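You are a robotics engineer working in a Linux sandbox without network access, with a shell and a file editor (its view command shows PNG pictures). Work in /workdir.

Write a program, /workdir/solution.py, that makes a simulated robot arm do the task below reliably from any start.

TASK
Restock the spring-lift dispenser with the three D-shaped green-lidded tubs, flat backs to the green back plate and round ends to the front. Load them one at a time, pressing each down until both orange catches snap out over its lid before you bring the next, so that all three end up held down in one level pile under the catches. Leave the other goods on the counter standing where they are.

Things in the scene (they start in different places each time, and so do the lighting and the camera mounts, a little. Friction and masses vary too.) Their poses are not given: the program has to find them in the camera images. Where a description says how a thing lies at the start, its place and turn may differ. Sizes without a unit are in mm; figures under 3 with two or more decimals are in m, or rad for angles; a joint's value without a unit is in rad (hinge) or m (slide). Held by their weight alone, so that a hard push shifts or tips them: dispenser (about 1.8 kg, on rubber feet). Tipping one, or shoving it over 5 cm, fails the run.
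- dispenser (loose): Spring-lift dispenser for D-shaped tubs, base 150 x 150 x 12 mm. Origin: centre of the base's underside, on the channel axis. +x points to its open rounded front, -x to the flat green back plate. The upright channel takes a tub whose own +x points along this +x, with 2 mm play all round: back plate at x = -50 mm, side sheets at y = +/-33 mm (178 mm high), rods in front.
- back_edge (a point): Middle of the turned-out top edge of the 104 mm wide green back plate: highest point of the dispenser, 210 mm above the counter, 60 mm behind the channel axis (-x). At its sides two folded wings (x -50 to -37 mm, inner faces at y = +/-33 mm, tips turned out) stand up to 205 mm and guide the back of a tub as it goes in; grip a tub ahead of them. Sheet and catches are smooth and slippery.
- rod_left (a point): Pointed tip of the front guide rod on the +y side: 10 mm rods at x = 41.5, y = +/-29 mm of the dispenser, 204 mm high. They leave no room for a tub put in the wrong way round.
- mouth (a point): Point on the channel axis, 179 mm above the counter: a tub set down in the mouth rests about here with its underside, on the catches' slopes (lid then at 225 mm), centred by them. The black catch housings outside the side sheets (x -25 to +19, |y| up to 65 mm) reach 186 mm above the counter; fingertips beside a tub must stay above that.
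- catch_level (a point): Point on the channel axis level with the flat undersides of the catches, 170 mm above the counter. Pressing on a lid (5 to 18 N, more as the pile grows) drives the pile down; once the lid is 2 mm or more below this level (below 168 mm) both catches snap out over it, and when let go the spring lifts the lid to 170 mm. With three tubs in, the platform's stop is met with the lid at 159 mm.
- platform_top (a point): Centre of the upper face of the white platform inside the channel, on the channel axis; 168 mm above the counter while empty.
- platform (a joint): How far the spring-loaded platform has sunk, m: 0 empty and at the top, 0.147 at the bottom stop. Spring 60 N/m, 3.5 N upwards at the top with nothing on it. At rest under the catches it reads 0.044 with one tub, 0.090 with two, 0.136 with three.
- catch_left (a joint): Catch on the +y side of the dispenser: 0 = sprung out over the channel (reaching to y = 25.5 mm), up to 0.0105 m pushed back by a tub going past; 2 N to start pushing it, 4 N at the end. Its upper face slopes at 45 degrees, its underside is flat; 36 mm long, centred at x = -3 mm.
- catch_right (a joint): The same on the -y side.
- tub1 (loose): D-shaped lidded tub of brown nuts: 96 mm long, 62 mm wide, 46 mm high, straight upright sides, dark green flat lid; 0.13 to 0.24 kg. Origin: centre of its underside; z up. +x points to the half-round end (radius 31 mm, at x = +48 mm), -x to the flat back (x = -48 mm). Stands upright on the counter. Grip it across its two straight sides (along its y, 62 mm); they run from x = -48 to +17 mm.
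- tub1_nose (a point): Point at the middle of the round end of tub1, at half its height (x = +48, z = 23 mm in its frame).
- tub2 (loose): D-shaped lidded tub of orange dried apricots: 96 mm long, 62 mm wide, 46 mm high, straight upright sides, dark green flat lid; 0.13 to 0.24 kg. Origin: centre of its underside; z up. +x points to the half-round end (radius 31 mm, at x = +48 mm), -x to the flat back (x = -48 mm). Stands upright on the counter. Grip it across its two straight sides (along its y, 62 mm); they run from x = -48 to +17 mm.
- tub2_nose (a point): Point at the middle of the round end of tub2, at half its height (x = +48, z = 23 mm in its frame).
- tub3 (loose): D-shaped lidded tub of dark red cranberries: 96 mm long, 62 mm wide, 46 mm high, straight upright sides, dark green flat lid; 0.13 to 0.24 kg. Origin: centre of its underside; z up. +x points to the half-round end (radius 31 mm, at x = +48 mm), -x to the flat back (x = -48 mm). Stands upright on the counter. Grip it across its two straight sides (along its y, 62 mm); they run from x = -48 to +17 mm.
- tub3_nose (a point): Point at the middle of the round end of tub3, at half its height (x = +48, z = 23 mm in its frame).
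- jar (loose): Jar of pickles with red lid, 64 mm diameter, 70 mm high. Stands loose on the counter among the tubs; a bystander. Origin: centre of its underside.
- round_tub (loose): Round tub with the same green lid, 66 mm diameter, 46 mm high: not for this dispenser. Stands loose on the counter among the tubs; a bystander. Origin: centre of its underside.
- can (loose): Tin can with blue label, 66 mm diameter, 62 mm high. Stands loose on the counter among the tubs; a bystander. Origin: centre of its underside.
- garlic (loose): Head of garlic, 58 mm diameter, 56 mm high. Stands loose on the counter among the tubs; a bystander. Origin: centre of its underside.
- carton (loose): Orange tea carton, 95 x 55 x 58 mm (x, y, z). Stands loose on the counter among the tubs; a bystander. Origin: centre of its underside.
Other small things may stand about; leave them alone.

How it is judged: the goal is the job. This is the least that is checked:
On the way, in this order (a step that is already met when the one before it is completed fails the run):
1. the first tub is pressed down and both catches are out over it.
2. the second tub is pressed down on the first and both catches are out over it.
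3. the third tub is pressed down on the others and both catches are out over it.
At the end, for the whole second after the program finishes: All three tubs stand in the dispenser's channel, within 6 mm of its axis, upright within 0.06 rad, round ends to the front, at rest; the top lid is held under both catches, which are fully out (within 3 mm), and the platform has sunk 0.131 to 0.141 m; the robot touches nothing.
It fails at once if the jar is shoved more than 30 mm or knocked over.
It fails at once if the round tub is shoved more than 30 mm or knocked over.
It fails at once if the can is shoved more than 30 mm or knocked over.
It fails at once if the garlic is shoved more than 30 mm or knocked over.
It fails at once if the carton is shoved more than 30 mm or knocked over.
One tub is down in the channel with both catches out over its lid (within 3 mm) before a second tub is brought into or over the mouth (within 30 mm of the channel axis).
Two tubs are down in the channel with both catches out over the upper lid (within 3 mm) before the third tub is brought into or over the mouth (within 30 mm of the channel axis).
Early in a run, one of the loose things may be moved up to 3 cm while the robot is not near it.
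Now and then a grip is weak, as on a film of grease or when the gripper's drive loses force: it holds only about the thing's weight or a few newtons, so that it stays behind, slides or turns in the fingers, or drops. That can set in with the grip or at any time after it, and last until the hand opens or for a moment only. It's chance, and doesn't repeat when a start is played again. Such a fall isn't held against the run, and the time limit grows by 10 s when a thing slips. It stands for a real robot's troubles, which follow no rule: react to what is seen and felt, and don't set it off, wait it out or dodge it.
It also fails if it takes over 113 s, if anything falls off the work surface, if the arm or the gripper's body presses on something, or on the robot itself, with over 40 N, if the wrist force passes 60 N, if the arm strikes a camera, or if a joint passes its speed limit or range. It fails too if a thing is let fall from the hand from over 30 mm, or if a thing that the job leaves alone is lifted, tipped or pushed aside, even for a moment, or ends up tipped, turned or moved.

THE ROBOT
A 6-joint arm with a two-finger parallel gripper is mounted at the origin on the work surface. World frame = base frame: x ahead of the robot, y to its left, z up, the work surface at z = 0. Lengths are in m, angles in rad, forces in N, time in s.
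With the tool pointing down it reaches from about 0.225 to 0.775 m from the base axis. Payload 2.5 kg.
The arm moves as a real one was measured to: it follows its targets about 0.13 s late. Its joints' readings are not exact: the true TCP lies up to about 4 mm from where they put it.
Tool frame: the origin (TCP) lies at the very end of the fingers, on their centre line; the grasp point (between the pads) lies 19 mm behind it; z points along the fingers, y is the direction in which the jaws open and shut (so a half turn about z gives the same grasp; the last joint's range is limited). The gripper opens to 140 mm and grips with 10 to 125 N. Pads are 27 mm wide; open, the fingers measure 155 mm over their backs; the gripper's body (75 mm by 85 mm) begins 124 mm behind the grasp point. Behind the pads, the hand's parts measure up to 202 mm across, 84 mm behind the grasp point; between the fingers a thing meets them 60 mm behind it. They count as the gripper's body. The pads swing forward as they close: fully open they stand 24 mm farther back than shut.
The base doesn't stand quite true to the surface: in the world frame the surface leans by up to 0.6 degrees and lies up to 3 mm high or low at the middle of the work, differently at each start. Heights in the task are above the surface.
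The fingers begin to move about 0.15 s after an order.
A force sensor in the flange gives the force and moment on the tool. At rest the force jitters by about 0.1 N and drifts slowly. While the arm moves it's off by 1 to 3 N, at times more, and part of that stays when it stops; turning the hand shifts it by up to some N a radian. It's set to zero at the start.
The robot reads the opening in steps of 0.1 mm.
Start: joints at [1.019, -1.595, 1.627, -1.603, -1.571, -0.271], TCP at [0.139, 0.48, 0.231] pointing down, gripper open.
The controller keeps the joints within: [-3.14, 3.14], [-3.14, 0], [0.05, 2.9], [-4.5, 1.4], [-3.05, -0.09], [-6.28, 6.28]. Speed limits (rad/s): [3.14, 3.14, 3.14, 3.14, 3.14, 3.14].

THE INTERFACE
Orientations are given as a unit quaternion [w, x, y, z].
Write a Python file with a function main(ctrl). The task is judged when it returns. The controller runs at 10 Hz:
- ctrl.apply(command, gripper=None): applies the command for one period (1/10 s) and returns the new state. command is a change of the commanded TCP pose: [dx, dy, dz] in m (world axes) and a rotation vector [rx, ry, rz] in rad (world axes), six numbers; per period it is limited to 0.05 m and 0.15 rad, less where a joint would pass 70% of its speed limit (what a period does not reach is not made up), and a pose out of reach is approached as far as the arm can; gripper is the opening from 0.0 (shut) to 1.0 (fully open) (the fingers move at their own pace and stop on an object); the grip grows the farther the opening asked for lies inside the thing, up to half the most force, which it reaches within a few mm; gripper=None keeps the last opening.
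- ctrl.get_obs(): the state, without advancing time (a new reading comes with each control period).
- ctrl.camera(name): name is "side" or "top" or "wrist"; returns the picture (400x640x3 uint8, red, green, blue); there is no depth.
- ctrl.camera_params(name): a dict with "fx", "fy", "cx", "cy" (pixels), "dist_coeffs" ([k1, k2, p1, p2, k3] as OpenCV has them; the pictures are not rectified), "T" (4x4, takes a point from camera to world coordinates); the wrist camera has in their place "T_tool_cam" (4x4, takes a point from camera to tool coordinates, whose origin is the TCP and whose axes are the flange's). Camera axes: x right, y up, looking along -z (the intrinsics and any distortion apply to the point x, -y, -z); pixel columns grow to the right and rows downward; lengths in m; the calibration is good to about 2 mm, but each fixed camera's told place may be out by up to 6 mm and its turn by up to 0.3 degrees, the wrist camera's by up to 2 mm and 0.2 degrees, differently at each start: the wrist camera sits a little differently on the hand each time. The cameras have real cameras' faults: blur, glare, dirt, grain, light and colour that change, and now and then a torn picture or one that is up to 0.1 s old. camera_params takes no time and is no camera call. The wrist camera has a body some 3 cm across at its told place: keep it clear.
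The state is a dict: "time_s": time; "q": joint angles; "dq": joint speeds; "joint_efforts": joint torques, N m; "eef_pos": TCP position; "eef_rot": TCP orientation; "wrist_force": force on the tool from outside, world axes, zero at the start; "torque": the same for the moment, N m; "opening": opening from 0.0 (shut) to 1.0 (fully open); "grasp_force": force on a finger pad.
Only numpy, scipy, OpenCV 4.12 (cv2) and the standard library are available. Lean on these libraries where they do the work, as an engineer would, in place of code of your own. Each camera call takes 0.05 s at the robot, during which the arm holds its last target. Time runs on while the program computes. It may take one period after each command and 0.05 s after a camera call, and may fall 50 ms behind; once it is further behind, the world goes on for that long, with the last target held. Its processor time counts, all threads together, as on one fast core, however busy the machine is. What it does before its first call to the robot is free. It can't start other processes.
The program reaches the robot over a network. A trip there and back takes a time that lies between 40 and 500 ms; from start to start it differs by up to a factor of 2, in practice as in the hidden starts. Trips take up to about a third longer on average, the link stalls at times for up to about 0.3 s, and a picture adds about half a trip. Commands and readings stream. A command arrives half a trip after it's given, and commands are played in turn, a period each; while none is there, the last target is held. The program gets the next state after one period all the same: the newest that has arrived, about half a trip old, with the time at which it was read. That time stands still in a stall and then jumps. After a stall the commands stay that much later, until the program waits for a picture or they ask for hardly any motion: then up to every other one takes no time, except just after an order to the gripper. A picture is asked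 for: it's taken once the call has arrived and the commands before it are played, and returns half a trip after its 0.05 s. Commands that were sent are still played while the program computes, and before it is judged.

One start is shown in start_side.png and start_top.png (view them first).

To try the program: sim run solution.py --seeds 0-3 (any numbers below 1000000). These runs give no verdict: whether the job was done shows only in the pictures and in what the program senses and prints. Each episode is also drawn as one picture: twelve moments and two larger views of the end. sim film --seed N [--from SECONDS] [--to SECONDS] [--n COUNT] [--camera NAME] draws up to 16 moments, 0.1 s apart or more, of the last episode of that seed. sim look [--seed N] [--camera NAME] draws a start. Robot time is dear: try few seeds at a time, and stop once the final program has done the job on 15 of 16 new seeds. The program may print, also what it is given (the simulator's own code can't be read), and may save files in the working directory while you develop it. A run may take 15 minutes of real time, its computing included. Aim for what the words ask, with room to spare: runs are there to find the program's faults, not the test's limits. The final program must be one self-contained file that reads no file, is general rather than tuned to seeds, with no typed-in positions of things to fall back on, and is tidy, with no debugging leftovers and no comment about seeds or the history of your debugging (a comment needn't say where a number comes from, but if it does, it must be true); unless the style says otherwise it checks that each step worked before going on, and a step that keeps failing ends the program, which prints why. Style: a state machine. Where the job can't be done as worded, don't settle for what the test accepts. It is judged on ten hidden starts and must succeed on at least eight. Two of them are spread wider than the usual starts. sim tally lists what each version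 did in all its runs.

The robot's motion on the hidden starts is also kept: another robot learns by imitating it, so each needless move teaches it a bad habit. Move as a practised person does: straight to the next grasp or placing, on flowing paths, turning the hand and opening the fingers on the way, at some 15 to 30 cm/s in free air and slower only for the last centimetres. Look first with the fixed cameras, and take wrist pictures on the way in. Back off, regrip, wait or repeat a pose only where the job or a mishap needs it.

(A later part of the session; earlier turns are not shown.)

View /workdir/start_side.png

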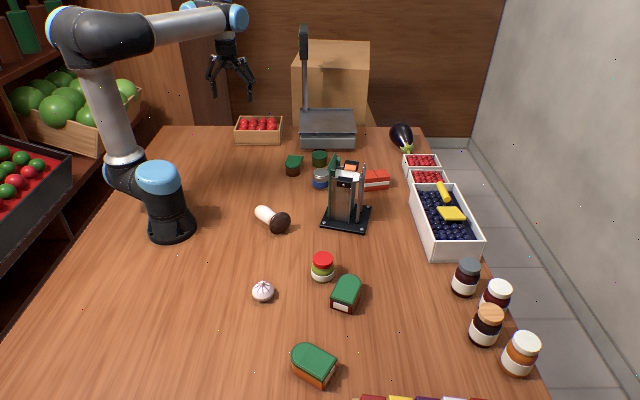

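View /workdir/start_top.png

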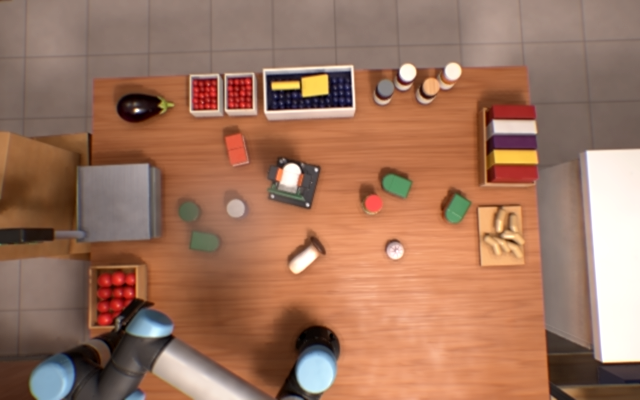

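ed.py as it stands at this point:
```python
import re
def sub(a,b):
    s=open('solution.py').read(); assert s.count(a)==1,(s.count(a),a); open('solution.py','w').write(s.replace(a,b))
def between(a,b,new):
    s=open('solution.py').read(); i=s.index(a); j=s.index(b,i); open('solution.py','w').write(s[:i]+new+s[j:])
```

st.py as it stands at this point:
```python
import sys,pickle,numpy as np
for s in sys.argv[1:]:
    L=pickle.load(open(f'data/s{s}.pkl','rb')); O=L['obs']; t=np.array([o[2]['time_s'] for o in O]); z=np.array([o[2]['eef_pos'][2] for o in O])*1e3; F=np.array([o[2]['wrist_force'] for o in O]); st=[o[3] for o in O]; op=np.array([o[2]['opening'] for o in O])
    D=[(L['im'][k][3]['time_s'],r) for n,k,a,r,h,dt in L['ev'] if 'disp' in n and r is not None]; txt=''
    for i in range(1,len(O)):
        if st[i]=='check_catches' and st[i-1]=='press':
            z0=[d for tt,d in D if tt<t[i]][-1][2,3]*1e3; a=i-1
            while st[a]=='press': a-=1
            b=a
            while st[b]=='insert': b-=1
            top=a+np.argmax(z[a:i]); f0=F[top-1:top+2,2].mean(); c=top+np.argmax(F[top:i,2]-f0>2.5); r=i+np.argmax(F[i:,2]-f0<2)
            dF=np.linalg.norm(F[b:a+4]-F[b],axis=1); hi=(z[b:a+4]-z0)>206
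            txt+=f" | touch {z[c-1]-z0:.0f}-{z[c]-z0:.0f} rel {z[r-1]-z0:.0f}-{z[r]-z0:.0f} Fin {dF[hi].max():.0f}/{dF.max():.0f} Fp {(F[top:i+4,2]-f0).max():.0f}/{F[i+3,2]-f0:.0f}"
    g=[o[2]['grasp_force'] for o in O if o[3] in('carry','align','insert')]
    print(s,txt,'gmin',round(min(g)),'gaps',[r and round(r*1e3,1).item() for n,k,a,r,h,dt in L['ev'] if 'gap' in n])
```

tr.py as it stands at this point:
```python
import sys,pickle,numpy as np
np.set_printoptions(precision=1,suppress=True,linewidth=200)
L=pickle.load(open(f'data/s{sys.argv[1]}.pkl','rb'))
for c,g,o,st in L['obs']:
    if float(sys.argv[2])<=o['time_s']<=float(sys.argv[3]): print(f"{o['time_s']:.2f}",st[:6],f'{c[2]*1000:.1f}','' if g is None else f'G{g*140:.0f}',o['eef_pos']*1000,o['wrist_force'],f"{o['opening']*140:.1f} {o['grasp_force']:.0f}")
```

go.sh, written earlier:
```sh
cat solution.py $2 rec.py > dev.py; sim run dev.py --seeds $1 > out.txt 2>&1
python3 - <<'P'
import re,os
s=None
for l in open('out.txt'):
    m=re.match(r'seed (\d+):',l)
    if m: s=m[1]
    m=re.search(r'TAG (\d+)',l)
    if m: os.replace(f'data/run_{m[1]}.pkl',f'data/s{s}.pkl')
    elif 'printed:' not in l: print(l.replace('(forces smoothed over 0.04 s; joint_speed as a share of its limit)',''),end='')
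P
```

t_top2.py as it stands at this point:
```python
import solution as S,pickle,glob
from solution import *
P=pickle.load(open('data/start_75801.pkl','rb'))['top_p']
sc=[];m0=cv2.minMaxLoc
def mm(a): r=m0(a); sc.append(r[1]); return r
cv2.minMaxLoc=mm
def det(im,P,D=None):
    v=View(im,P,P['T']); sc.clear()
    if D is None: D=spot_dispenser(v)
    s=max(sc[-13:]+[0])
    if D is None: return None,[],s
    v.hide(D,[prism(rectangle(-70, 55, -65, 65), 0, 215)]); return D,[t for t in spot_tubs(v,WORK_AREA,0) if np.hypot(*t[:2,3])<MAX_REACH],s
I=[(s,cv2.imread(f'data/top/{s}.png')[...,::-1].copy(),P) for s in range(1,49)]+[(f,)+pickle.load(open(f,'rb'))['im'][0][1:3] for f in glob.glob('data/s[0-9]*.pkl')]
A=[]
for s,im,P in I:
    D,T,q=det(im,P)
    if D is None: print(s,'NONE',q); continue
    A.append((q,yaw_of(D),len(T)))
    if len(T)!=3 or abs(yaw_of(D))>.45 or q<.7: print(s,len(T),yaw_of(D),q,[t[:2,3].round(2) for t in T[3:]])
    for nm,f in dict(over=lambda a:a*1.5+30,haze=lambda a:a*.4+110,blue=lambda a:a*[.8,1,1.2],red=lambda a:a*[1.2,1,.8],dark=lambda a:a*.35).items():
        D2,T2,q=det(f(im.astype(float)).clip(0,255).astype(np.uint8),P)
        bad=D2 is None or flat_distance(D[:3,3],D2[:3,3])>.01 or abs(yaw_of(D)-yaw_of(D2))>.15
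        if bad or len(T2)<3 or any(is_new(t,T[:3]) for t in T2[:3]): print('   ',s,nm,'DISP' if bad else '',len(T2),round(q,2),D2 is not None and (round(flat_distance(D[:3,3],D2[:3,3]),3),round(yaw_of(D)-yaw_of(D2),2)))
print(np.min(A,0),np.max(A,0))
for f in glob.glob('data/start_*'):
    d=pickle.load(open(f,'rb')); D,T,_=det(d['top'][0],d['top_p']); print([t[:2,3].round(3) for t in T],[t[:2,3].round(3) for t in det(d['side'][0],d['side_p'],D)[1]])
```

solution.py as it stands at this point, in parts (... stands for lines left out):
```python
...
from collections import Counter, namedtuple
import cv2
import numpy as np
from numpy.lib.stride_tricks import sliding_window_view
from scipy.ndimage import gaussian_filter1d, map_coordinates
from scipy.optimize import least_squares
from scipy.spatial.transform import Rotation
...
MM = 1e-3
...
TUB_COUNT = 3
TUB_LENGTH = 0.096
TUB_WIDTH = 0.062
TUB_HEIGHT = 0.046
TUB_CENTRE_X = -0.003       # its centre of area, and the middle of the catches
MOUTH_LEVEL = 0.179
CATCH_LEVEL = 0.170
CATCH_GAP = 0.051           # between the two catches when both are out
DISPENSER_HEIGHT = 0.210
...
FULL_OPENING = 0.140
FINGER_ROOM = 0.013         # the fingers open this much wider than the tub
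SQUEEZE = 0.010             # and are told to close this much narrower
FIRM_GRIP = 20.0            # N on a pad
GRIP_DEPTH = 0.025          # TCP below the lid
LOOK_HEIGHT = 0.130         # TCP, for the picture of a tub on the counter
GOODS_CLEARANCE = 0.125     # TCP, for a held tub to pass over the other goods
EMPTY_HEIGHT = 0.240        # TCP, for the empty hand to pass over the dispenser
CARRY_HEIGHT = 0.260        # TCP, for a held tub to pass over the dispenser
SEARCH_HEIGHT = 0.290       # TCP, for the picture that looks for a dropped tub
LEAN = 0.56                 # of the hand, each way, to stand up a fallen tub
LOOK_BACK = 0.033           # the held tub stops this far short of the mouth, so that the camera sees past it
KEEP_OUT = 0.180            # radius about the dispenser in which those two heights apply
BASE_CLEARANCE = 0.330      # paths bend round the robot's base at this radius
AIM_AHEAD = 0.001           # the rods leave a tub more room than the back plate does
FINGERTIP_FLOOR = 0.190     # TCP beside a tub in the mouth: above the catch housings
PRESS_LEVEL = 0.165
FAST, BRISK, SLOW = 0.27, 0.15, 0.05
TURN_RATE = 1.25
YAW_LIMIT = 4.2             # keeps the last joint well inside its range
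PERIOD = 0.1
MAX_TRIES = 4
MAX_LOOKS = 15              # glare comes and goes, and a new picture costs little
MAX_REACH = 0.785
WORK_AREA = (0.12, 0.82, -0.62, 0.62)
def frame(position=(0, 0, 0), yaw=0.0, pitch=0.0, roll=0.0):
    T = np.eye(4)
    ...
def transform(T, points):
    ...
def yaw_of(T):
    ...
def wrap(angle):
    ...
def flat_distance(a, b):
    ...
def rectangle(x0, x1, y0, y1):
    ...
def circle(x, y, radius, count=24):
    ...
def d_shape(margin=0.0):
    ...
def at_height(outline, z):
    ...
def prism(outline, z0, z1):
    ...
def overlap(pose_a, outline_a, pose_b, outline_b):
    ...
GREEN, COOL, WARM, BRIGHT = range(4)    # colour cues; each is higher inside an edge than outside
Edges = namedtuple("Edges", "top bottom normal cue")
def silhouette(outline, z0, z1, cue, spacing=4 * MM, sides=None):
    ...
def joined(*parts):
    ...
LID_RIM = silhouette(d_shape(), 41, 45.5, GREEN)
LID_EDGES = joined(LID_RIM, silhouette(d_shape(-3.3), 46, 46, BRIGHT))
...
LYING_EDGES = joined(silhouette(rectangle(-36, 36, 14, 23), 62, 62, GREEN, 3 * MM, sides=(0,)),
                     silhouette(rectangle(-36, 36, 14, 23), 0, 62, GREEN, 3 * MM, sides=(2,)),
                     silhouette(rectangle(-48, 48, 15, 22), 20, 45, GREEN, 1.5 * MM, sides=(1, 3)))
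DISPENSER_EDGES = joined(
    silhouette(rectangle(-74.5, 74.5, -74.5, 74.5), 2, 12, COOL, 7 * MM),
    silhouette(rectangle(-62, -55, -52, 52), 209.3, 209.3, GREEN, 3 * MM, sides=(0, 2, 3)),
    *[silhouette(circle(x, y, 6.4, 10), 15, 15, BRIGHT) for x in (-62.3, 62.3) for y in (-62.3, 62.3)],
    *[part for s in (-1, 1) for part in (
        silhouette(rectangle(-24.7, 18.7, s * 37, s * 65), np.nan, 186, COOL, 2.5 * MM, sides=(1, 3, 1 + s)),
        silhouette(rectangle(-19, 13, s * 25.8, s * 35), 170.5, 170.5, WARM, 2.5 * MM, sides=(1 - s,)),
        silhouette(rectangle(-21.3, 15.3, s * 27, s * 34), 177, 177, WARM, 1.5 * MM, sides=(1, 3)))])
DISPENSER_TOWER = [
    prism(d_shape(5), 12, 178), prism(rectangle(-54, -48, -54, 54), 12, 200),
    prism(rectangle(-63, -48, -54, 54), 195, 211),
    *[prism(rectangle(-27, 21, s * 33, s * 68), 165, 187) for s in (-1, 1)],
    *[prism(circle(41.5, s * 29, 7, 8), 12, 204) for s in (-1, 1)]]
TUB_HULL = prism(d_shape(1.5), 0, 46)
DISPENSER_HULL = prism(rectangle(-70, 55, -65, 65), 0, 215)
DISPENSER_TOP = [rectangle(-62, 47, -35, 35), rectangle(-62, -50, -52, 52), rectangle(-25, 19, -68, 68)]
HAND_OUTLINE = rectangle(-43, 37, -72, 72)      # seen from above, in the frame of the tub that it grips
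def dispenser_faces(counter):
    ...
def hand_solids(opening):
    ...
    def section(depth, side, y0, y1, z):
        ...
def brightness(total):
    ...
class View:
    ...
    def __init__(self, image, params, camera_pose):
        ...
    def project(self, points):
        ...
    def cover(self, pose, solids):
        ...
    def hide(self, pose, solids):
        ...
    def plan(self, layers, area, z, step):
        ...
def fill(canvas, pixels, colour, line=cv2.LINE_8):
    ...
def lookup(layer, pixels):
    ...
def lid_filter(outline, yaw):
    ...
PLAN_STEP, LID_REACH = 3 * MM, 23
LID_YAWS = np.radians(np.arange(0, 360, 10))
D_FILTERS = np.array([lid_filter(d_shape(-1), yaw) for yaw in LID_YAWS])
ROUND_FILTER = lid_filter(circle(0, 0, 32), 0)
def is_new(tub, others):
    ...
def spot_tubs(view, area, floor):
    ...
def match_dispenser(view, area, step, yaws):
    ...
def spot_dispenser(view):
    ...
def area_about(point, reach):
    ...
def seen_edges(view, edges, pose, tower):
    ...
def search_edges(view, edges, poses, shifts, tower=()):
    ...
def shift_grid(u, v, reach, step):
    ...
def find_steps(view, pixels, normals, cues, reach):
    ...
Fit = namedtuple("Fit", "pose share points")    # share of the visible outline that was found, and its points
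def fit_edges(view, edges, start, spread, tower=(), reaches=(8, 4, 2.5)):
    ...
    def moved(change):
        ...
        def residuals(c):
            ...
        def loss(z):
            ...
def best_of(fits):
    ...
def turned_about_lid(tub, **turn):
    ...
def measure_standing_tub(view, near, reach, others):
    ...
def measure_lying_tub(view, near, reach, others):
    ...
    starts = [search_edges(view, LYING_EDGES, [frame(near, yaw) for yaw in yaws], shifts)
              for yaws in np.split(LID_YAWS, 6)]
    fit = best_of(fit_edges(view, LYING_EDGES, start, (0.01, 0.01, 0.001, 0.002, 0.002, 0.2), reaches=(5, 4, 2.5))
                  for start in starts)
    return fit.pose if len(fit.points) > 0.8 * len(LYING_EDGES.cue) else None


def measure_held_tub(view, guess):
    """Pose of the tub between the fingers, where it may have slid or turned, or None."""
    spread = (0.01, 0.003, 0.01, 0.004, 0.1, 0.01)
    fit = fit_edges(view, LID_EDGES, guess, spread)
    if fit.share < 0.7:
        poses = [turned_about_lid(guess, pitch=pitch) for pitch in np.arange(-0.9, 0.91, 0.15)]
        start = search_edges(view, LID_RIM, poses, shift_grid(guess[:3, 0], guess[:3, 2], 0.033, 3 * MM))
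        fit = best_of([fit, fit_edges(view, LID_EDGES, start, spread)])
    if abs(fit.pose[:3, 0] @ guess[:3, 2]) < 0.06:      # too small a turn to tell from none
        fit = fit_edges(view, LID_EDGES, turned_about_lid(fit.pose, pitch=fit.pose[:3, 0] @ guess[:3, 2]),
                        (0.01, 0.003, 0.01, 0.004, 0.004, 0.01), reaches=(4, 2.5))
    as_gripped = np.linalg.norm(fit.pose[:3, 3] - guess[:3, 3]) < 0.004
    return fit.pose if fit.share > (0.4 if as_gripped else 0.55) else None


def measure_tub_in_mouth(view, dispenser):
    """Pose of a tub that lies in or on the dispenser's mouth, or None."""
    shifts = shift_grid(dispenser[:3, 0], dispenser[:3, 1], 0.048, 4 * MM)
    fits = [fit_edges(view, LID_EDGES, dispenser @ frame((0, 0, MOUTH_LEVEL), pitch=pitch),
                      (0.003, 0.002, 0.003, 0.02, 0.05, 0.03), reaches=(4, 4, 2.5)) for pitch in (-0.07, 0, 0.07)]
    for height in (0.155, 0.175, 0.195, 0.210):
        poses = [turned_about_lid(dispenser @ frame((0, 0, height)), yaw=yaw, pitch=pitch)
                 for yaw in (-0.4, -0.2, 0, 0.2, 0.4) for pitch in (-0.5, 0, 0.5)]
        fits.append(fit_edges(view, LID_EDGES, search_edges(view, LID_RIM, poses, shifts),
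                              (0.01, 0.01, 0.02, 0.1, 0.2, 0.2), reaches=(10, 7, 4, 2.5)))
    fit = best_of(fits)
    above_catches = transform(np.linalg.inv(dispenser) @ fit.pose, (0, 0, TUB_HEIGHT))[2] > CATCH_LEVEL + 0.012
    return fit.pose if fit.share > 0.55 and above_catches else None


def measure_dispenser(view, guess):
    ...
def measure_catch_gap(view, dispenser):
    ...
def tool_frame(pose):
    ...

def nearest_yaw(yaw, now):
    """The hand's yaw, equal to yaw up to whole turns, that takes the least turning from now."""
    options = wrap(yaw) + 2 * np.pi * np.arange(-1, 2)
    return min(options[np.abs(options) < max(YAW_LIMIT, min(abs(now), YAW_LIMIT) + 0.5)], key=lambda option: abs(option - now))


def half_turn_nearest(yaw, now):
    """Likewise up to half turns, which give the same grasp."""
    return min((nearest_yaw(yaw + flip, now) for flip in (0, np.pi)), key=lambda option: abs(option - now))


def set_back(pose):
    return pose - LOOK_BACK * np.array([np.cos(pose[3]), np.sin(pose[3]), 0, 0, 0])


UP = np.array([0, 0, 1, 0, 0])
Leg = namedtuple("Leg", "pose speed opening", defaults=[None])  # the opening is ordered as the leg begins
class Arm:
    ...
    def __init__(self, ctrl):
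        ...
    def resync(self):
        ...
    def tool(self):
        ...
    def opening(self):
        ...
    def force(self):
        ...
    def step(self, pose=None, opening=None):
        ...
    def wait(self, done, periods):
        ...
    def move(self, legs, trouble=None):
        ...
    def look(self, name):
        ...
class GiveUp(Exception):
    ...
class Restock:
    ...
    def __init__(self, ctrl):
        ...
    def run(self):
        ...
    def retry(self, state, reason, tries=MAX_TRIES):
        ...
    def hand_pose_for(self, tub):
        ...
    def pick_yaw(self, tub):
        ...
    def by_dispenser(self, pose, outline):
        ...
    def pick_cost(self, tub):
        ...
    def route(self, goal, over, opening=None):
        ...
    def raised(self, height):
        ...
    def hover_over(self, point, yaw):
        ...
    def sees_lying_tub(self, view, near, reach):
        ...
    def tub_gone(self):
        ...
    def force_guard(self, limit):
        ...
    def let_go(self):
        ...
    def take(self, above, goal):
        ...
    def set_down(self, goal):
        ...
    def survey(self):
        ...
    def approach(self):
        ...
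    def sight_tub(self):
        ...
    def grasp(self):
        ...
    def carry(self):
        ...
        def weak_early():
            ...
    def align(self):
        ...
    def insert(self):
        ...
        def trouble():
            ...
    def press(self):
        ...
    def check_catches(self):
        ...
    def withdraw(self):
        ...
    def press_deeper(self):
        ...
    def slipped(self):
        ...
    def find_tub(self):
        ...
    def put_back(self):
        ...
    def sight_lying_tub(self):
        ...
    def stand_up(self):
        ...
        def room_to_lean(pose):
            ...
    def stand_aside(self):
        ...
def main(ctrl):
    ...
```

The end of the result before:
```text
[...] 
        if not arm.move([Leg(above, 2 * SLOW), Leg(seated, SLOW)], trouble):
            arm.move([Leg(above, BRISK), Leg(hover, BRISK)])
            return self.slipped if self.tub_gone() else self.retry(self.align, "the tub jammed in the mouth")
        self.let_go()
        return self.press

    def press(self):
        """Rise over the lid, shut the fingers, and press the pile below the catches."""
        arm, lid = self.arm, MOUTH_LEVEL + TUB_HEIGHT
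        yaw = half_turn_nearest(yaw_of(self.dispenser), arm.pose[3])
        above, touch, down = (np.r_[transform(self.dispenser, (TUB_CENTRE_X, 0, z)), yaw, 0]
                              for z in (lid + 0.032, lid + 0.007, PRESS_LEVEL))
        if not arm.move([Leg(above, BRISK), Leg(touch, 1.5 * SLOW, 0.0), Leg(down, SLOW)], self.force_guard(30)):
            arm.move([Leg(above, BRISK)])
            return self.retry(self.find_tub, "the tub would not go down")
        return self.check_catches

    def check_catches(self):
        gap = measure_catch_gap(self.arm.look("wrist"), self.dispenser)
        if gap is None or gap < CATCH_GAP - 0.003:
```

```bash
cd /workdir; python3 - <<'E'
from ed import *
between('    return min(options[np.abs(options) < max','\n\n\ndef half_turn','''    allowed = (np.abs(options) < YAW_LIMIT) | (np.abs(options - now) < 0.5)
    return min(options[allowed], key=lambda option: abs(option - now))''')
sub('# radius about the dispenser in which those two heights apply','# within this radius of the dispenser, paths stay above it')
E
sed -n '/def check_catches/,$p' solution.py; sim run solution.py --seeds 1000-1007 | sed 's/(forces smoothed[^)]*)//' | grep -v printed:
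```

```text
    def check_catches(self):
        gap = measure_catch_gap(self.arm.look("wrist"), self.dispenser)
        if gap is None or gap < CATCH_GAP - 0.003:
            return self.retry(self.check_catches, "no lid is to be seen between the catches", MAX_LOOKS)
        if gap > CATCH_GAP + 0.002:
            return self.retry(self.press_deeper, "the catches are not both out over the lid", tries=3)
        self.loaded += 1
        self.last_held = None
        self.failures.clear()
        print(f"{self.arm.obs['time_s']:.1f} s: tub {self.loaded} is under both catches")
        if self.loaded == TUB_COUNT:
            return self.withdraw
        return self.approach if self.waiting else self.stand_aside

    def withdraw(self):
        self.arm.move([Leg(self.raised(CATCH_LEVEL + 0.002), SLOW), Leg(self.raised(EMPTY_HEIGHT), BRISK)])
        return None

    # The states that deal with mishaps.

    def press_deeper(self):
        self.arm.move([Leg(self.arm.pose - 0.002 * UP, SLOW)], self.force_guard(15))
        return self.check_catches

    def slipped(self):
        return self.retry(self.find_tub, "the tub slipped out of the hand")

    def find_tub(self):
        """Look for the tub where it was last held: in the mouth, if that is near, and then on the counter."""
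        arm, place = self.arm, self.last_held
        by_mouth = flat_distance(place, self.dispenser[:3, 3]) < 0.09
        if flat_distance(place, self.home[:3, 3]) < 0.01:
            self.hover_over(place, arm.pose[3])
        else:
            centre = self.dispenser[:3, 3] if by_mouth else place
            goal = np.r_[centre + (0, 0, SEARCH_HEIGHT), arm.pose[3], 0]
            arm.move(self.route(set_back(goal), SEARCH_HEIGHT, FULL_OPENING))
        view = arm.look("wrist")
        tub = measure_tub_in_mouth(view, self.dispenser) if by_mouth else None
        if tub is not None:
            view.hide(tub, [TUB_HULL])
            dispenser = measure_dispenser(view, self.dispenser)
            self.tub, self.dispenser = tub, self.dispenser if dispenser is None else dispenser
            lie = np.linalg.inv(self.dispenser) @ tub
            seated = (np.hypot(*lie[:2, 3]) < 0.008 and lie[2, 3] < MOUTH_LEVEL + 0.006
                      and Rotation.from_matrix(lie[:3, :3]).magnitude() < 0.2)
            return self.press if seated else self.grasp
        tub = measure_standing_tub(view, place, 0.2, self.waiting)
        if tub is not None:
            self.tub = tub
            if flat_distance(tub[:3, 3], arm.pose) < 0.02:
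                return self.grasp
            self.hover_over(tub[:3, 3], self.pick_yaw(tub))
            return self.sight_tub
        if self.sees_lying_tub(view, place, 0.2):
            return self.sight_lying_tub
        return self.retry(self.stand_aside, "the tub is not below the hand")

    def put_back(self):
        """Stand a badly held tub where it came from, to grip it afresh."""
        return self.find_tub if self.set_down(self.hand_pose_for(self.home)) else self.slipped

    def sight_lying_tub(self):
        self.hover_over(self.tub[:3, 3], half_turn_nearest(yaw_of(self.tub) + np.pi / 2, self.arm.pose[3]))
        if self.sees_lying_tub(self.arm.look("wrist"), self.tub[:3, 3], 0.06):
            return self.stand_up
        return self.retry(self.stand_aside, "the fallen tub is not in the wrist picture")

    def stand_up(self):
        """Grip a lying tub end to end, leaning to its lid's side, and set it down at home leaning the other way.

        That takes it well past its tipping point. With no room to lean, it is first only laid down at home.
        """
        def room_to_lean(pose):
            wrist = np.hypot(*transform(pose, (0, 0.18, 0))[:2])
            return 0.25 < wrist < 0.75 and not self.by_dispenser(pose, rectangle(-95, 95, -40, 215))

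        arm, self.span = self.arm, TUB_LENGTH
        lean = LEAN if room_to_lean(self.tub) else 0.0
        yaw = half_turn_nearest(yaw_of(self.tub) + np.pi / 2, arm.pose[3])
        goal = np.r_[0, 0, 0, yaw, lean * np.sin(yaw - yaw_of(self.tub))]
        goal[:3] = transform(self.tub, (0, 0, TUB_WIDTH / 2)) + 0.022 * tool_frame(goal)[:3, 2]
        above = np.r_[goal[:2], arm.pose[2], goal[3:]]
        arm.move([Leg(above, FAST, self.span + FINGER_ROOM)])
        problem = self.take(above, goal)
        if problem:
            return self.retry(self.find_tub, problem)
        free_side = max(self.home, self.home @ frame(yaw=np.pi), key=room_to_lean)
        tipped = frame(yaw=np.pi) @ frame((0, TUB_WIDTH / 2, 0), roll=2 * lean) @ frame((0, TUB_HEIGHT / 2, 0))
        if not self.set_down(self.hand_pose_for(free_side @ tipped if lean else free_side)):
            return self.slipped
        return self.retry(self.find_tub, "the tub had fallen on its side")

    def stand_aside(self):
        self.arm.move(self.route(np.r_[self.parking[:3], self.arm.pose[3], 0], CARRY_HEIGHT))
        return self.survey


def main(ctrl):
    job = Restock(ctrl)
    try:
        job.run()
    except GiveUp as reason:
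        print(f"Stopped with {job.loaded} of {TUB_COUNT} tubs loaded: {reason}")
seed 1000: ran (44.52 s, 0.6 s of it while the program computed)
  peaks : {'wrist_N': 14.04, 'joint_speed': 0.49}
    13.1 s: tub 1 is under both catches
    25.7 s: tub 2 is under both catches
    31.0 s: the tub slipped out of the hand
    42.0 s: tub 3 is under both catches
seed 1001: ran (44.14 s, 0.56 s of it while the program computed)
  peaks : {'wrist_N': 17.99, 'joint_speed': 0.44}
    15.3 s: tub 1 is under both catches
    27.7 s: tub 2 is under both catches
    41.6 s: tub 3 is under both catches
seed 1002: ran (43.64 s, 0.81 s of it while the program computed)
  peaks : {'wrist_N': 25.04, 'joint_speed': 0.54}
    12.9 s: tub 1 is under both catches
    25.3 s: tub 2 is under both catches
    35.2 s: the tub jammed in the mouth
    41.1 s: tub 3 is under both catches
seed 1003: ran (41.54 s, 0.43 s of it while the program computed)
  peaks : {'wrist_N': 13.25, 'joint_speed': 0.47}
    13.2 s: tub 1 is under both catches
    26.3 s: tub 2 is under both catches
    38.9 s: tub 3 is under both catches
seed 1004: ran (44.42 s, 0.64 s of it while the program computed)
  peaks : {'wrist_N': 16.58, 'joint_speed': 0.47}
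    15.2 s: tub 1 is under both catches
    29.2 s: tub 2 is under both catches
    41.8 s: tub 3 is under both catches
seed 1005: ran (40.93 s, 0.61 s of it while the program computed)
  peaks : {'wrist_N': 16.63, 'joint_speed': 0.21}
    12.8 s: tub 1 is under both catches
    24.8 s: tub 2 is under both catches
    38.4 s: tub 3 is under both catches
seed 1006: ran (42.06 s, 0.63 s of it while the program computed)
  peaks : {'wrist_N': 16.15, 'joint_speed': 0.47}
    13.8 s: tub 1 is under both catches
    26.6 s: tub 2 is under both catches
    39.5 s: tub 3 is under both catches
seed 1007: ran (42.82 s, 0.65 s of it while the program computed)
  peaks : {'wrist_N': 15.94, 'joint_speed': 0.57}
    14.7 s: tub 1 is under both catches
    28.1 s: tub 2 is under both catches
    40.2 s: tub 3 is under both catches
seed 1000 drawn, picture: /workdir/pics/film_33_1000.png
seed 1001 drawn, picture: /workdir/pics/film_33_1001.png
seed 1002 drawn, picture: /workdir/pics/film_33_1002.png
seed 1003 drawn, picture: /workdir/pics/film_33_1003.png
seed 1004 drawn, picture: /workdir/pics/film_33_1004.png
seed 1005 drawn, picture: /workdir/pics/film_33_1005.png
seed 1006 drawn, picture: /workdir/pics/film_33_1006.png
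seed 1007 drawn, picture: /workdir/pics/film_33_1007.png
8 run
```

```bash
cd /workdir; f=$(sim film --seed 1002 --from 32.4 --to 35 --n 12 --camera wrist | cut -d' ' -f2); cp $f j.png; bash go.sh 1002; python3 st.py 1002; python3 show.py 1002; python3 tr.py 1002 0 50 | grep -B6 -A2 'insert 0.0 G75'
```

View /workdir/j.png

```text
seed 1002: ran (43.84 s, 1.03 s of it while the program computed)
  peaks : {'wrist_N': 24.74, 'joint_speed': 0.54}
    13.0 s: tub 1 is under both catches
    25.5 s: tub 2 is under both catches
    35.4 s: the tub jammed in the mouth
    41.3 s: tub 3 is under both catches
seed 1002 drawn, picture: /workdir/pics/film_34_1002.png
1 run
1002  | touch 232-226 rel 173-187 Fin 2/11 Fp 7/7 | touch 226-222 rel 167-173 Fin 3/7 Fp 11/6 | touch 229-224 rel 168-171 Fin 2/8 Fp 23/7 gmin 62 gaps [52.0, 51.3, 51.0]
1002 survey@0.0 approach@0.0 sight_tub@1.8 grasp@2.0 carry@4.0 align@7.0 insert@7.2 press@9.9 check_catches@12.5 approach@12.7 sight_tub@14.9 grasp@15.1 carry@17.3 align@19.6 insert@19.8 press@22.4 check_catches@25.0 approach@25.2 sight_tub@27.4 grasp@27.6 carry@30.0 align@32.2 insert@32.4 align@35.4 insert@35.6 press@38.1 check_catches@40.7 withdraw@40.9
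  1 standing_tub [312.9 350.9  -0.3 -38.   -0.   -0. ] [(0.98, 137, 0), (0.48, 67, 0)] 0.04s dq=0.004
  2 held_tub [  -3.3    0.6  -21.  -179.9   -0.2    0. ] [(0.76, 99, 0), (0.75, 95, 0)] 0.04s dq=0.002
  2 dispenser [612.4  -5.7  -0.6  -3.9   1.2  -0.1] [(0.84, 81, 73), (0.76, 96, 83)] 0.30s dq=0.002
  3 catch_gap 0.052000000000000005 [] 0.00s dq=0.004
  4 standing_tub [ 429.6 -184.3    1.4   55.7    0.    -0. ] [(1.0, 140, 0), (0.44, 61, 0)] 0.05s dq=0.004
  5 held_tub [  -2.1    0.8  -20.9 -180.    -0.1   -0.1] [(0.36, 49, 0), (0.66, 82, 0)] 0.16s dq=0.005
  5 dispenser [616.2  -5.4   2.   -3.4  -0.8  -0. ] [(0.74, 92, 79), (0.64, 90, 65)] 0.30s dq=0.005
  6 catch_gap 0.051250000000000004 [] 0.00s dq=0.001
  7 standing_tub [504.5 193.2   3.2 -77.2   0.    0. ] [(0.79, 110, 0), (0.44, 61, 0)] 0.05s dq=0.003
  8 held_tub [  -8.8    0.4  -22.9 -180.    -4.8   -0. ] [(0.55, 71, 0), (0.35, 49, 0)] 0.15s dq=0.005
  8 dispenser [616.5  -5.8   1.9  -3.7  -0.5  -0.1] [(0.8, 119, 88), (0.8, 117, 87)] 0.29s dq=0.005
  9 held_tub [  4.1   0.5 -22.2 179.8   8.5  -0.1] [(0.66, 83, 0), (0.67, 83, 0)] 0.14s dq=0.003
  9 dispenser [616.6  -5.4   2.5  -3.6  -0.5  -0. ] [(0.87, 117, 86), (0.87, 116, 87)] 0.29s dq=0.003
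  10 catch_gap 0.051000000000000004 [] 0.00s dq=0.003
9.16 insert -5.0  [614.4  -4.8 225.6] [-1.5  4.  -1.5] 59.3 63
9.26 insert -4.8  [614.2  -4.9 220.6] [-2.3  3.4 -1.3] 59.3 63
9.35 insert -3.9  [614.1  -4.9 216.1] [-1.2  4.7 -0.9] 59.3 63
9.45 insert -2.5  [614.   -4.8 211.1] [-2.   3.4 -1.5] 59.3 63
9.56 insert -1.0  [613.8  -4.8 206.1] [-1.8  2.6 -1.5] 59.3 63
9.66 insert -0.1  [613.8  -4.9 202.3] [-1.7  3.   0.2] 59.3 63
9.75 insert 0.0 G75 [614.1  -4.9 200.7] [-2.4  3.7  7.3] 59.3 64
9.86 insert 0.0  [614.1  -4.9 199.5] [-2.7  4.1  8.4] 59.3 64
9.95 press 0.5  [614.1  -4.9 199.2] [-2.2  3.7  8.7] 59.3 64
--
21.67 insert -5.0  [612.2  -4.3 226.7] [-1.8  3.5 -1.4] 59.4 63
21.77 insert -4.6  [612.2  -4.3 221.6] [-1.9  2.7 -0.2] 59.4 63
21.87 insert -3.5  [612.3  -4.3 216.6] [-1.4  3.5 -0.3] 59.4 63
21.97 insert -2.0  [612.3  -4.3 211.7] [-1.7  3.1 -1.3] 59.4 63
22.07 insert -0.7  [612.4  -4.3 207.3] [-1.9  3.5 -0.5] 59.4 63
22.17 insert -0.0  [612.4  -4.3 204. ] [-2.   3.4 -0.7] 59.4 63
22.27 insert 0.0 G75 [612.5  -4.4 202. ] [-2.3  2.2  0.6] 59.4 63
22.37 insert 0.0  [612.6  -4.6 201.5] [-3.   1.9  4.5] 59.4 63
22.47 press 0.5  [612.7  -4.6 201.4] [-2.6  2.4  5.1] 59.4 63
--
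37.39 insert -5.0  [616.3  -4.9 230.8] [-2.1  3.9 -1.8] 59.1 66
37.49 insert -4.8  [616.4  -4.9 227.3] [-2.2  3.3 -1.1] 59.1 66
37.59 insert -3.8  [616.4  -4.9 222.6] [-1.6  3.3 -1.5] 59.1 66
37.69 insert -2.3  [616.5  -4.9 217.6] [-1.4  3.5 -2. ] 59.1 66
37.79 insert -0.9  [616.5  -4.9 212.8] [-2.4  3.6 -1.8] 59.1 66
37.88 insert -0.1  [616.5  -4.9 208.9] [-1.2  3.6 -1.8] 59.1 66
37.99 insert 0.0 G75 [616.6  -4.9 205.6] [-1.7  3.6 -2.3] 59.1 66
38.08 insert 0.0  [616.7  -5.  204.2] [-2.4  3.5  3.4] 59.1 67
38.19 press 0.5  [616.9  -5.  203.8] [-3.3  4.   5.5] 59.1 67
```

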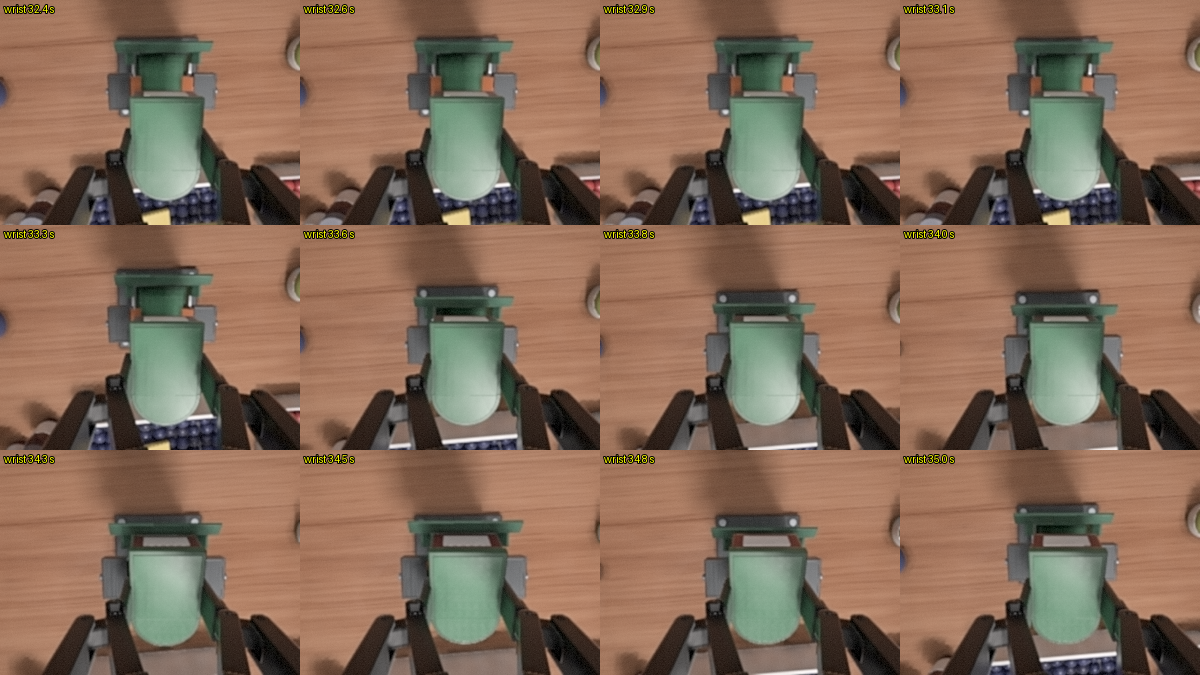

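```bash
cd /workdir; python3 - <<'E'
from ed import *
between('def measure_held_tub','def measure_tub_in_mouth','''def measure_held_tub(view, guess):
    """Pose of the tub between the fingers, or None. It has slid or turned only if that fits clearly better."""
    unmoved = best_of(fit_edges(view, LID_EDGES, guess @ frame((0, side * MM, 0)),
                                (0.001, 0.002, 0.001, 0.003, 0.003, 0.005), reaches=(4, 4, 2.5))
                      for side in (-1.5, 0, 1.5))
    if unmoved.share > 0.75:
        return unmoved.pose
    poses = [turned_about_lid(guess, pitch=pitch) for pitch in np.arange(-0.9, 0.91, 0.15)]
    start = search_edges(view, LID_RIM, poses, shift_grid(guess[:3, 0], guess[:3, 2], 0.033, 3 * MM))
    moved = best_of(fit_edges(view, LID_EDGES, pose, (0.01, 0.003, 0.01, 0.004, 0.1, 0.01), reaches=reaches)
                    for pose in (unmoved.pose, start) for reaches in ((8, 4, 2.5), (4, 4, 4, 2.5)))
    if moved.share > max(0.55, unmoved.share + 0.08):
        return moved.pose
    return unmoved.pose if unmoved.share > 0.45 else None


''')
E
cat > reg.py <<'E'
exec(open('cal.py').read().split('par=dict')[0])
import sys,glob,time
np.set_printoptions(precision=1)
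fits=[];f0=S.fit_edges
def f1(*a,**k): r=f0(*a,**k);fits.append(r);return r
S.fit_edges=f1;out=[]
for fn in sorted(glob.glob('data/s[0-9]*.pkl')):
    L=pickle.load(open(fn,'rb'))
    for name,k,a,r,h,dt in L['ev']:
        if not('held' in name or 'disp' in name): continue
        n,im,P,o,st=L['im'][k]
        if st!='align': continue
        v,T=mk(im,P,o); v.hidden=h; fits.clear(); t=time.time(); r=getattr(S,name)(v,*a); t=time.time()-t
        f=[f for f in fits if f.pose is r][0] if r is not None else None
        if 'held' in name:
            print(fn[5:-4],k,'held',None if r is None else p6(np.linalg.inv(T@frame(roll=np.pi))@r)[[0,1,2,4]],f and round(f.share,2),end=' '); c=cv2.resize(im[...,::-1],None,fx=2,fy=2,interpolation=2)
        else: print('| disp',round(np.cos(yaw_of(T))),p6(r@frame((0,0,.19))),round(f.share,2),[len(f.points) for f in fits],round(t,2))
        if f:
          for u in v.project(transform(r,f.points)): cv2.circle(c,tuple(np.int32((u*2+.5)*16)),16,(255,0,255),-1,cv2.LINE_AA,4)
        if '1002' in fn and 'disp' in name: out.append(c[:,400:1000])
cv2.imwrite('m.png',np.hstack(out[:3]))
E
python3 reg.py
```

View /workdir/m.png

```text
s0 2 held [  2.4   0.4 -22.8  -0. ] 0.82 | disp 1 [578.9 105.5 194.3 -15.2  -0.2   0.4] 0.89 [127, 126, 127, 127] 0.4
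s0 3 held [  2.3   0.4 -23.2  -0. ] 0.8 | disp 1 [579.5 105.3 193.6 -14.8  -0.1   0.5] 0.9 [120, 121, 121, 120] 0.29
s0 6 held [ -2.5   0.3 -20.7   0.1] 0.83 | disp -1 [582.2 102.5 194.4 -15.2  -0.4   0.3] 0.8 [114, 114, 113, 105] 0.37
s0 9 held [ -1.3   0.2 -19.9  -0. ] 0.83 | disp -1 [582.1 102.5 194.7 -15.2  -0.4   0.5] 0.84 [108, 118, 94, 109] 0.26
s1 2 held [  2.6   2.2 -20.6   0. ] 0.9 | disp 1 [553.9  52.4 190.6  14.8   0.1   0.2] 0.94 [134, 134, 134, 134] 0.28
s1 5 held [ -1.7   2.1 -18.8  -0.2] 0.93 | disp -1 [557.6  48.3 190.9  14.6  -0.1   0.3] 0.77 [109, 109, 109, 106] 0.3
s1 8 held [  3.7   2.3 -20.    0. ] 0.9 | disp 1 [553.6  52.8 189.8  15.    0.    0.1] 0.84 [111, 111, 111, 111] 0.31
s1 9 held [  3.9   2.4 -19.7  -0.1] 0.91 | disp 1 [554.1  52.7 189.8  14.9   0.1   0.1] 0.84 [111, 110, 111, 111] 0.27
s10 2 held [ -3.1   2.  -20.   -0.1] 0.82 | disp -1 [571.5  16.4 190.5 -10.9  -0.1   0.3] 0.83 [118, 118, 118, 107] 0.32
s10 5 held [ -2.9   2.1 -19.7  -0.2] 0.9 | disp -1 [573.9  16.1 188.2 -10.9   0.8   0.3] 0.85 [75, 78, 100, 123] 0.26
s10 8 held [ -2.5   2.1 -18.9  -0.2] 0.77 | disp -1 [573.8  16.3 188.3 -10.8   0.7   0.2] 0.82 [93, 92, 105, 119] 0.25
s1002 2 held [ -3.3   0.7 -21.2  -0.1] 0.81 | disp -1 [616.3  -5.6 189.3  -3.9   1.2  -0.1] 0.76 [80, 81, 81, 96] 0.29
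s1002 5 held [ -2.1   0.7 -20.9  -0.1] 0.67 | disp -1 [613.5  -5.1 192.   -3.4  -0.8  -0. ] 0.74 [92, 92, 92, 90] 0.27
s1002 8 held [ -1.3   2.5 -15.4   1.2] 0.64 | disp -1 [614.9  -5.4 191.9  -3.7  -0.5  -0.1] 0.8 [119, 119, 119, 117] 0.25
s1002 9 held [  4.1   0.5 -22.2   8.5] 0.67 | disp -1 [615.   -5.3 192.5  -3.6  -0.5  -0. ] 0.87 [117, 117, 117, 116] 0.25
s11 3 held [ -2.6   0.  -20.   -0.2] 0.83 | disp -1 [620.8 -65.8 187.6 -14.9  -0.8   0.3] 0.83 [117, 117, 117, 117] 0.29
s11 6 held [ -2.    0.1 -19.8  -0.2] 0.89 | disp -1 [620.5 -66.  187.7 -14.9  -0.9   0.4] 0.75 [86, 86, 85, 103] 0.22
s11 10 held [  3.3  -0.1 -20.8   0.2] 0.82 | disp 1 [616.1 -65.7 187.  -15.4  -0.7   0.3] 0.86 [111, 112, 111, 111] 0.24
s16 2 held [  3.1   0.8 -20.6   0. ] 0.93 | disp 1 [561.7 -91.2 194.7  -4.8   0.   -0.1] 0.88 [128, 128, 128, 128] 0.24
s16 5 held [ -2.7   1.2 -19.9   0.1] 0.86 | disp -1 [564.7 -93.2 193.7  -4.5  -0.6  -0. ] 0.83 [116, 116, 116, 116] 0.23
s16 9 held [  2.7   0.8 -18.    0.1] 0.9 | disp 1 [562.  -91.7 194.2  -4.9   0.2   0.1] 0.89 [117, 117, 117, 117] 0.24
s2 2 held [ -3.2   0.2 -20.5   0.1] 0.89 | disp -1 [ 501.3 -130.7  190.1  -12.8   -0.2    0.5] 0.94 [87, 86, 133, 133] 0.25
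s2 5 held [ -3.6   0.2 -21.1   0.1] 0.79 | disp -1 [ 501.  -130.8  189.4  -13.    -0.5    0.6] 0.88 [82, 82, 123, 124] 0.25
s2 8 held [ -3.7   0.3 -21.2   0.1] 0.8 | disp -1 [ 501.1 -130.6  189.3  -12.9   -0.5    0.6] 0.86 [119, 119, 119, 123] 0.25
s26 2 held [  3.4   1.3 -20.9   0.1] 0.9 | disp 1 [503.2 -70.  189.6   7.   -0.4  -0.2] 0.91 [106, 106, 106, 104] 0.31
s26 5 held [ -2.6   1.3 -19.8  -0.1] 0.81 | disp -1 [509.  -72.3 189.2   7.1  -0.3  -0.1] 0.89 [127, 127, 127, 127] 0.29
s26 8 held [ -2.6   1.3 -20.3   0. ] 0.92 | disp -1 [508.7 -72.5 189.5   7.   -0.4  -0.1] 0.92 [132, 132, 132, 131] 0.3
s28 2 held [  3.1   1.5 -20.7   0. ] 0.8 | disp 1 [592.7  -6.5 195.2 -14.9  -0.7   0.3] 0.87 [116, 116, 116, 116] 0.25
s28 5 held [ -3.9   1.6 -21.4   0.1] 0.67 | disp -1 [590.3  -8.9 193.  -14.6   0.2   0.5] 0.86 [124, 123, 124, 123] 0.26
s28 8 held [ -2.8   1.7 -20.2  -0.2] 0.72 | disp -1 [590.4  -9.1 193.3 -14.4  -0.    0.6] 0.82 [117, 77, 117, 117] 0.25
s3 3 held [  2.7   0.9 -21.9  -0. ] 0.82 | disp 1 [605.  -73.  190.2   3.   -0.6   0.2] 0.87 [120, 120, 120, 119] 0.34
s3 6 held [  2.9   1.  -21.6   0. ] 0.84 | disp 1 [605.1 -73.  189.7   2.9  -0.6   0.3] 0.78 [103, 103, 104, 104] 0.26
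s3 10 held [  3.2   1.5 -24.3  -0.1] 0.76 | disp 1 [605.4 -72.7 190.3   2.9  -0.6   0.3] 0.77 [102, 103, 101, 104] 0.3
s3 12 held [ -8.7   2.3 -20.1  34.3] 0.94 s3 14 held [  3.1   1.  -21.3  -0. ] 0.76 | disp 1 [605.  -72.7 189.7   2.8  -0.6   0.3] 0.77 [103, 101, 101, 103] 0.37
s4 5 held [  1.6   0.6 -20.    0.1] 0.87 | disp 1 [591.2  94.6 190.  -12.9   0.3   0.1] 0.9 [129, 129, 130, 130] 0.39
s4 20 held [ -2.6   0.8 -19.2  -0.2] 0.9 | disp -1 [591.6  92.5 189.3 -13.1  -0.    0.2] 0.84 [118, 78, 118, 118] 0.37
s48 2 held [ -3.2   1.8 -20.5   0.1] 0.84 | disp -1 [571.7 -91.  187.8   6.1  -0.2  -0.4] 0.89 [123, 123, 123, 123] 0.34
s48 6 held [ -2.4   1.8 -19.5   0. ] 0.79 | disp -1 [571.8 -90.8 187.8   6.1  -0.2  -0.3] 0.87 [123, 122, 124, 124] 0.39
s48 9 held [ -2.8   1.9 -19.4  -0. ] 0.86 | disp -1 [571.7 -91.  187.8   6.2  -0.2  -0.2] 0.82 [114, 115, 117, 117] 0.32
s8 2 held [  2.9   1.3 -19.6   0.1] 0.92 | disp 1 [578.   70.6 189.1   9.3  -0.1   0.2] 0.93 [125, 127, 127, 127] 0.39
s8 5 held [ -2.5   1.5 -20.1  -0.1] 0.9 | disp -1 [582.6  69.2 187.9   9.3   0.4   0.3] 0.78 [103, 104, 104, 113] 0.3
s8 8 held [ -2.5   1.5 -20.3  -0.1] 0.85 | disp -1 [582.5  69.1 188.2   9.4   0.3   0.3] 0.78 [89, 88, 89, 112] 0.28
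s9 2 held [  2.1   0.1 -21.7   0.1] 0.87 | disp 1 [621.7  27.2 190.3   9.1  -0.3  -0.2] 0.95 [119, 119, 119, 119] 0.38
s9 3 held [  1.2   0.1 -22.4   1. ] 0.83 | disp 1 [622.   27.2 189.9   9.3   0.   -0.2] 0.89 [119, 119, 119, 119] 0.31
s9 7 held [ -3.6  -0.2 -19.4  -0.1] 0.82 | disp -1 [622.1  26.9 189.4   9.   -0.   -0.1] 0.85 [81, 81, 126, 126] 0.32
s9 10 held [ -2.6  -0.2 -20.2  -0.1] 0.73 | disp -1 [622.   26.9 189.5   9.1  -0.   -0. ] 0.85 [81, 81, 122, 122] 0.39
```

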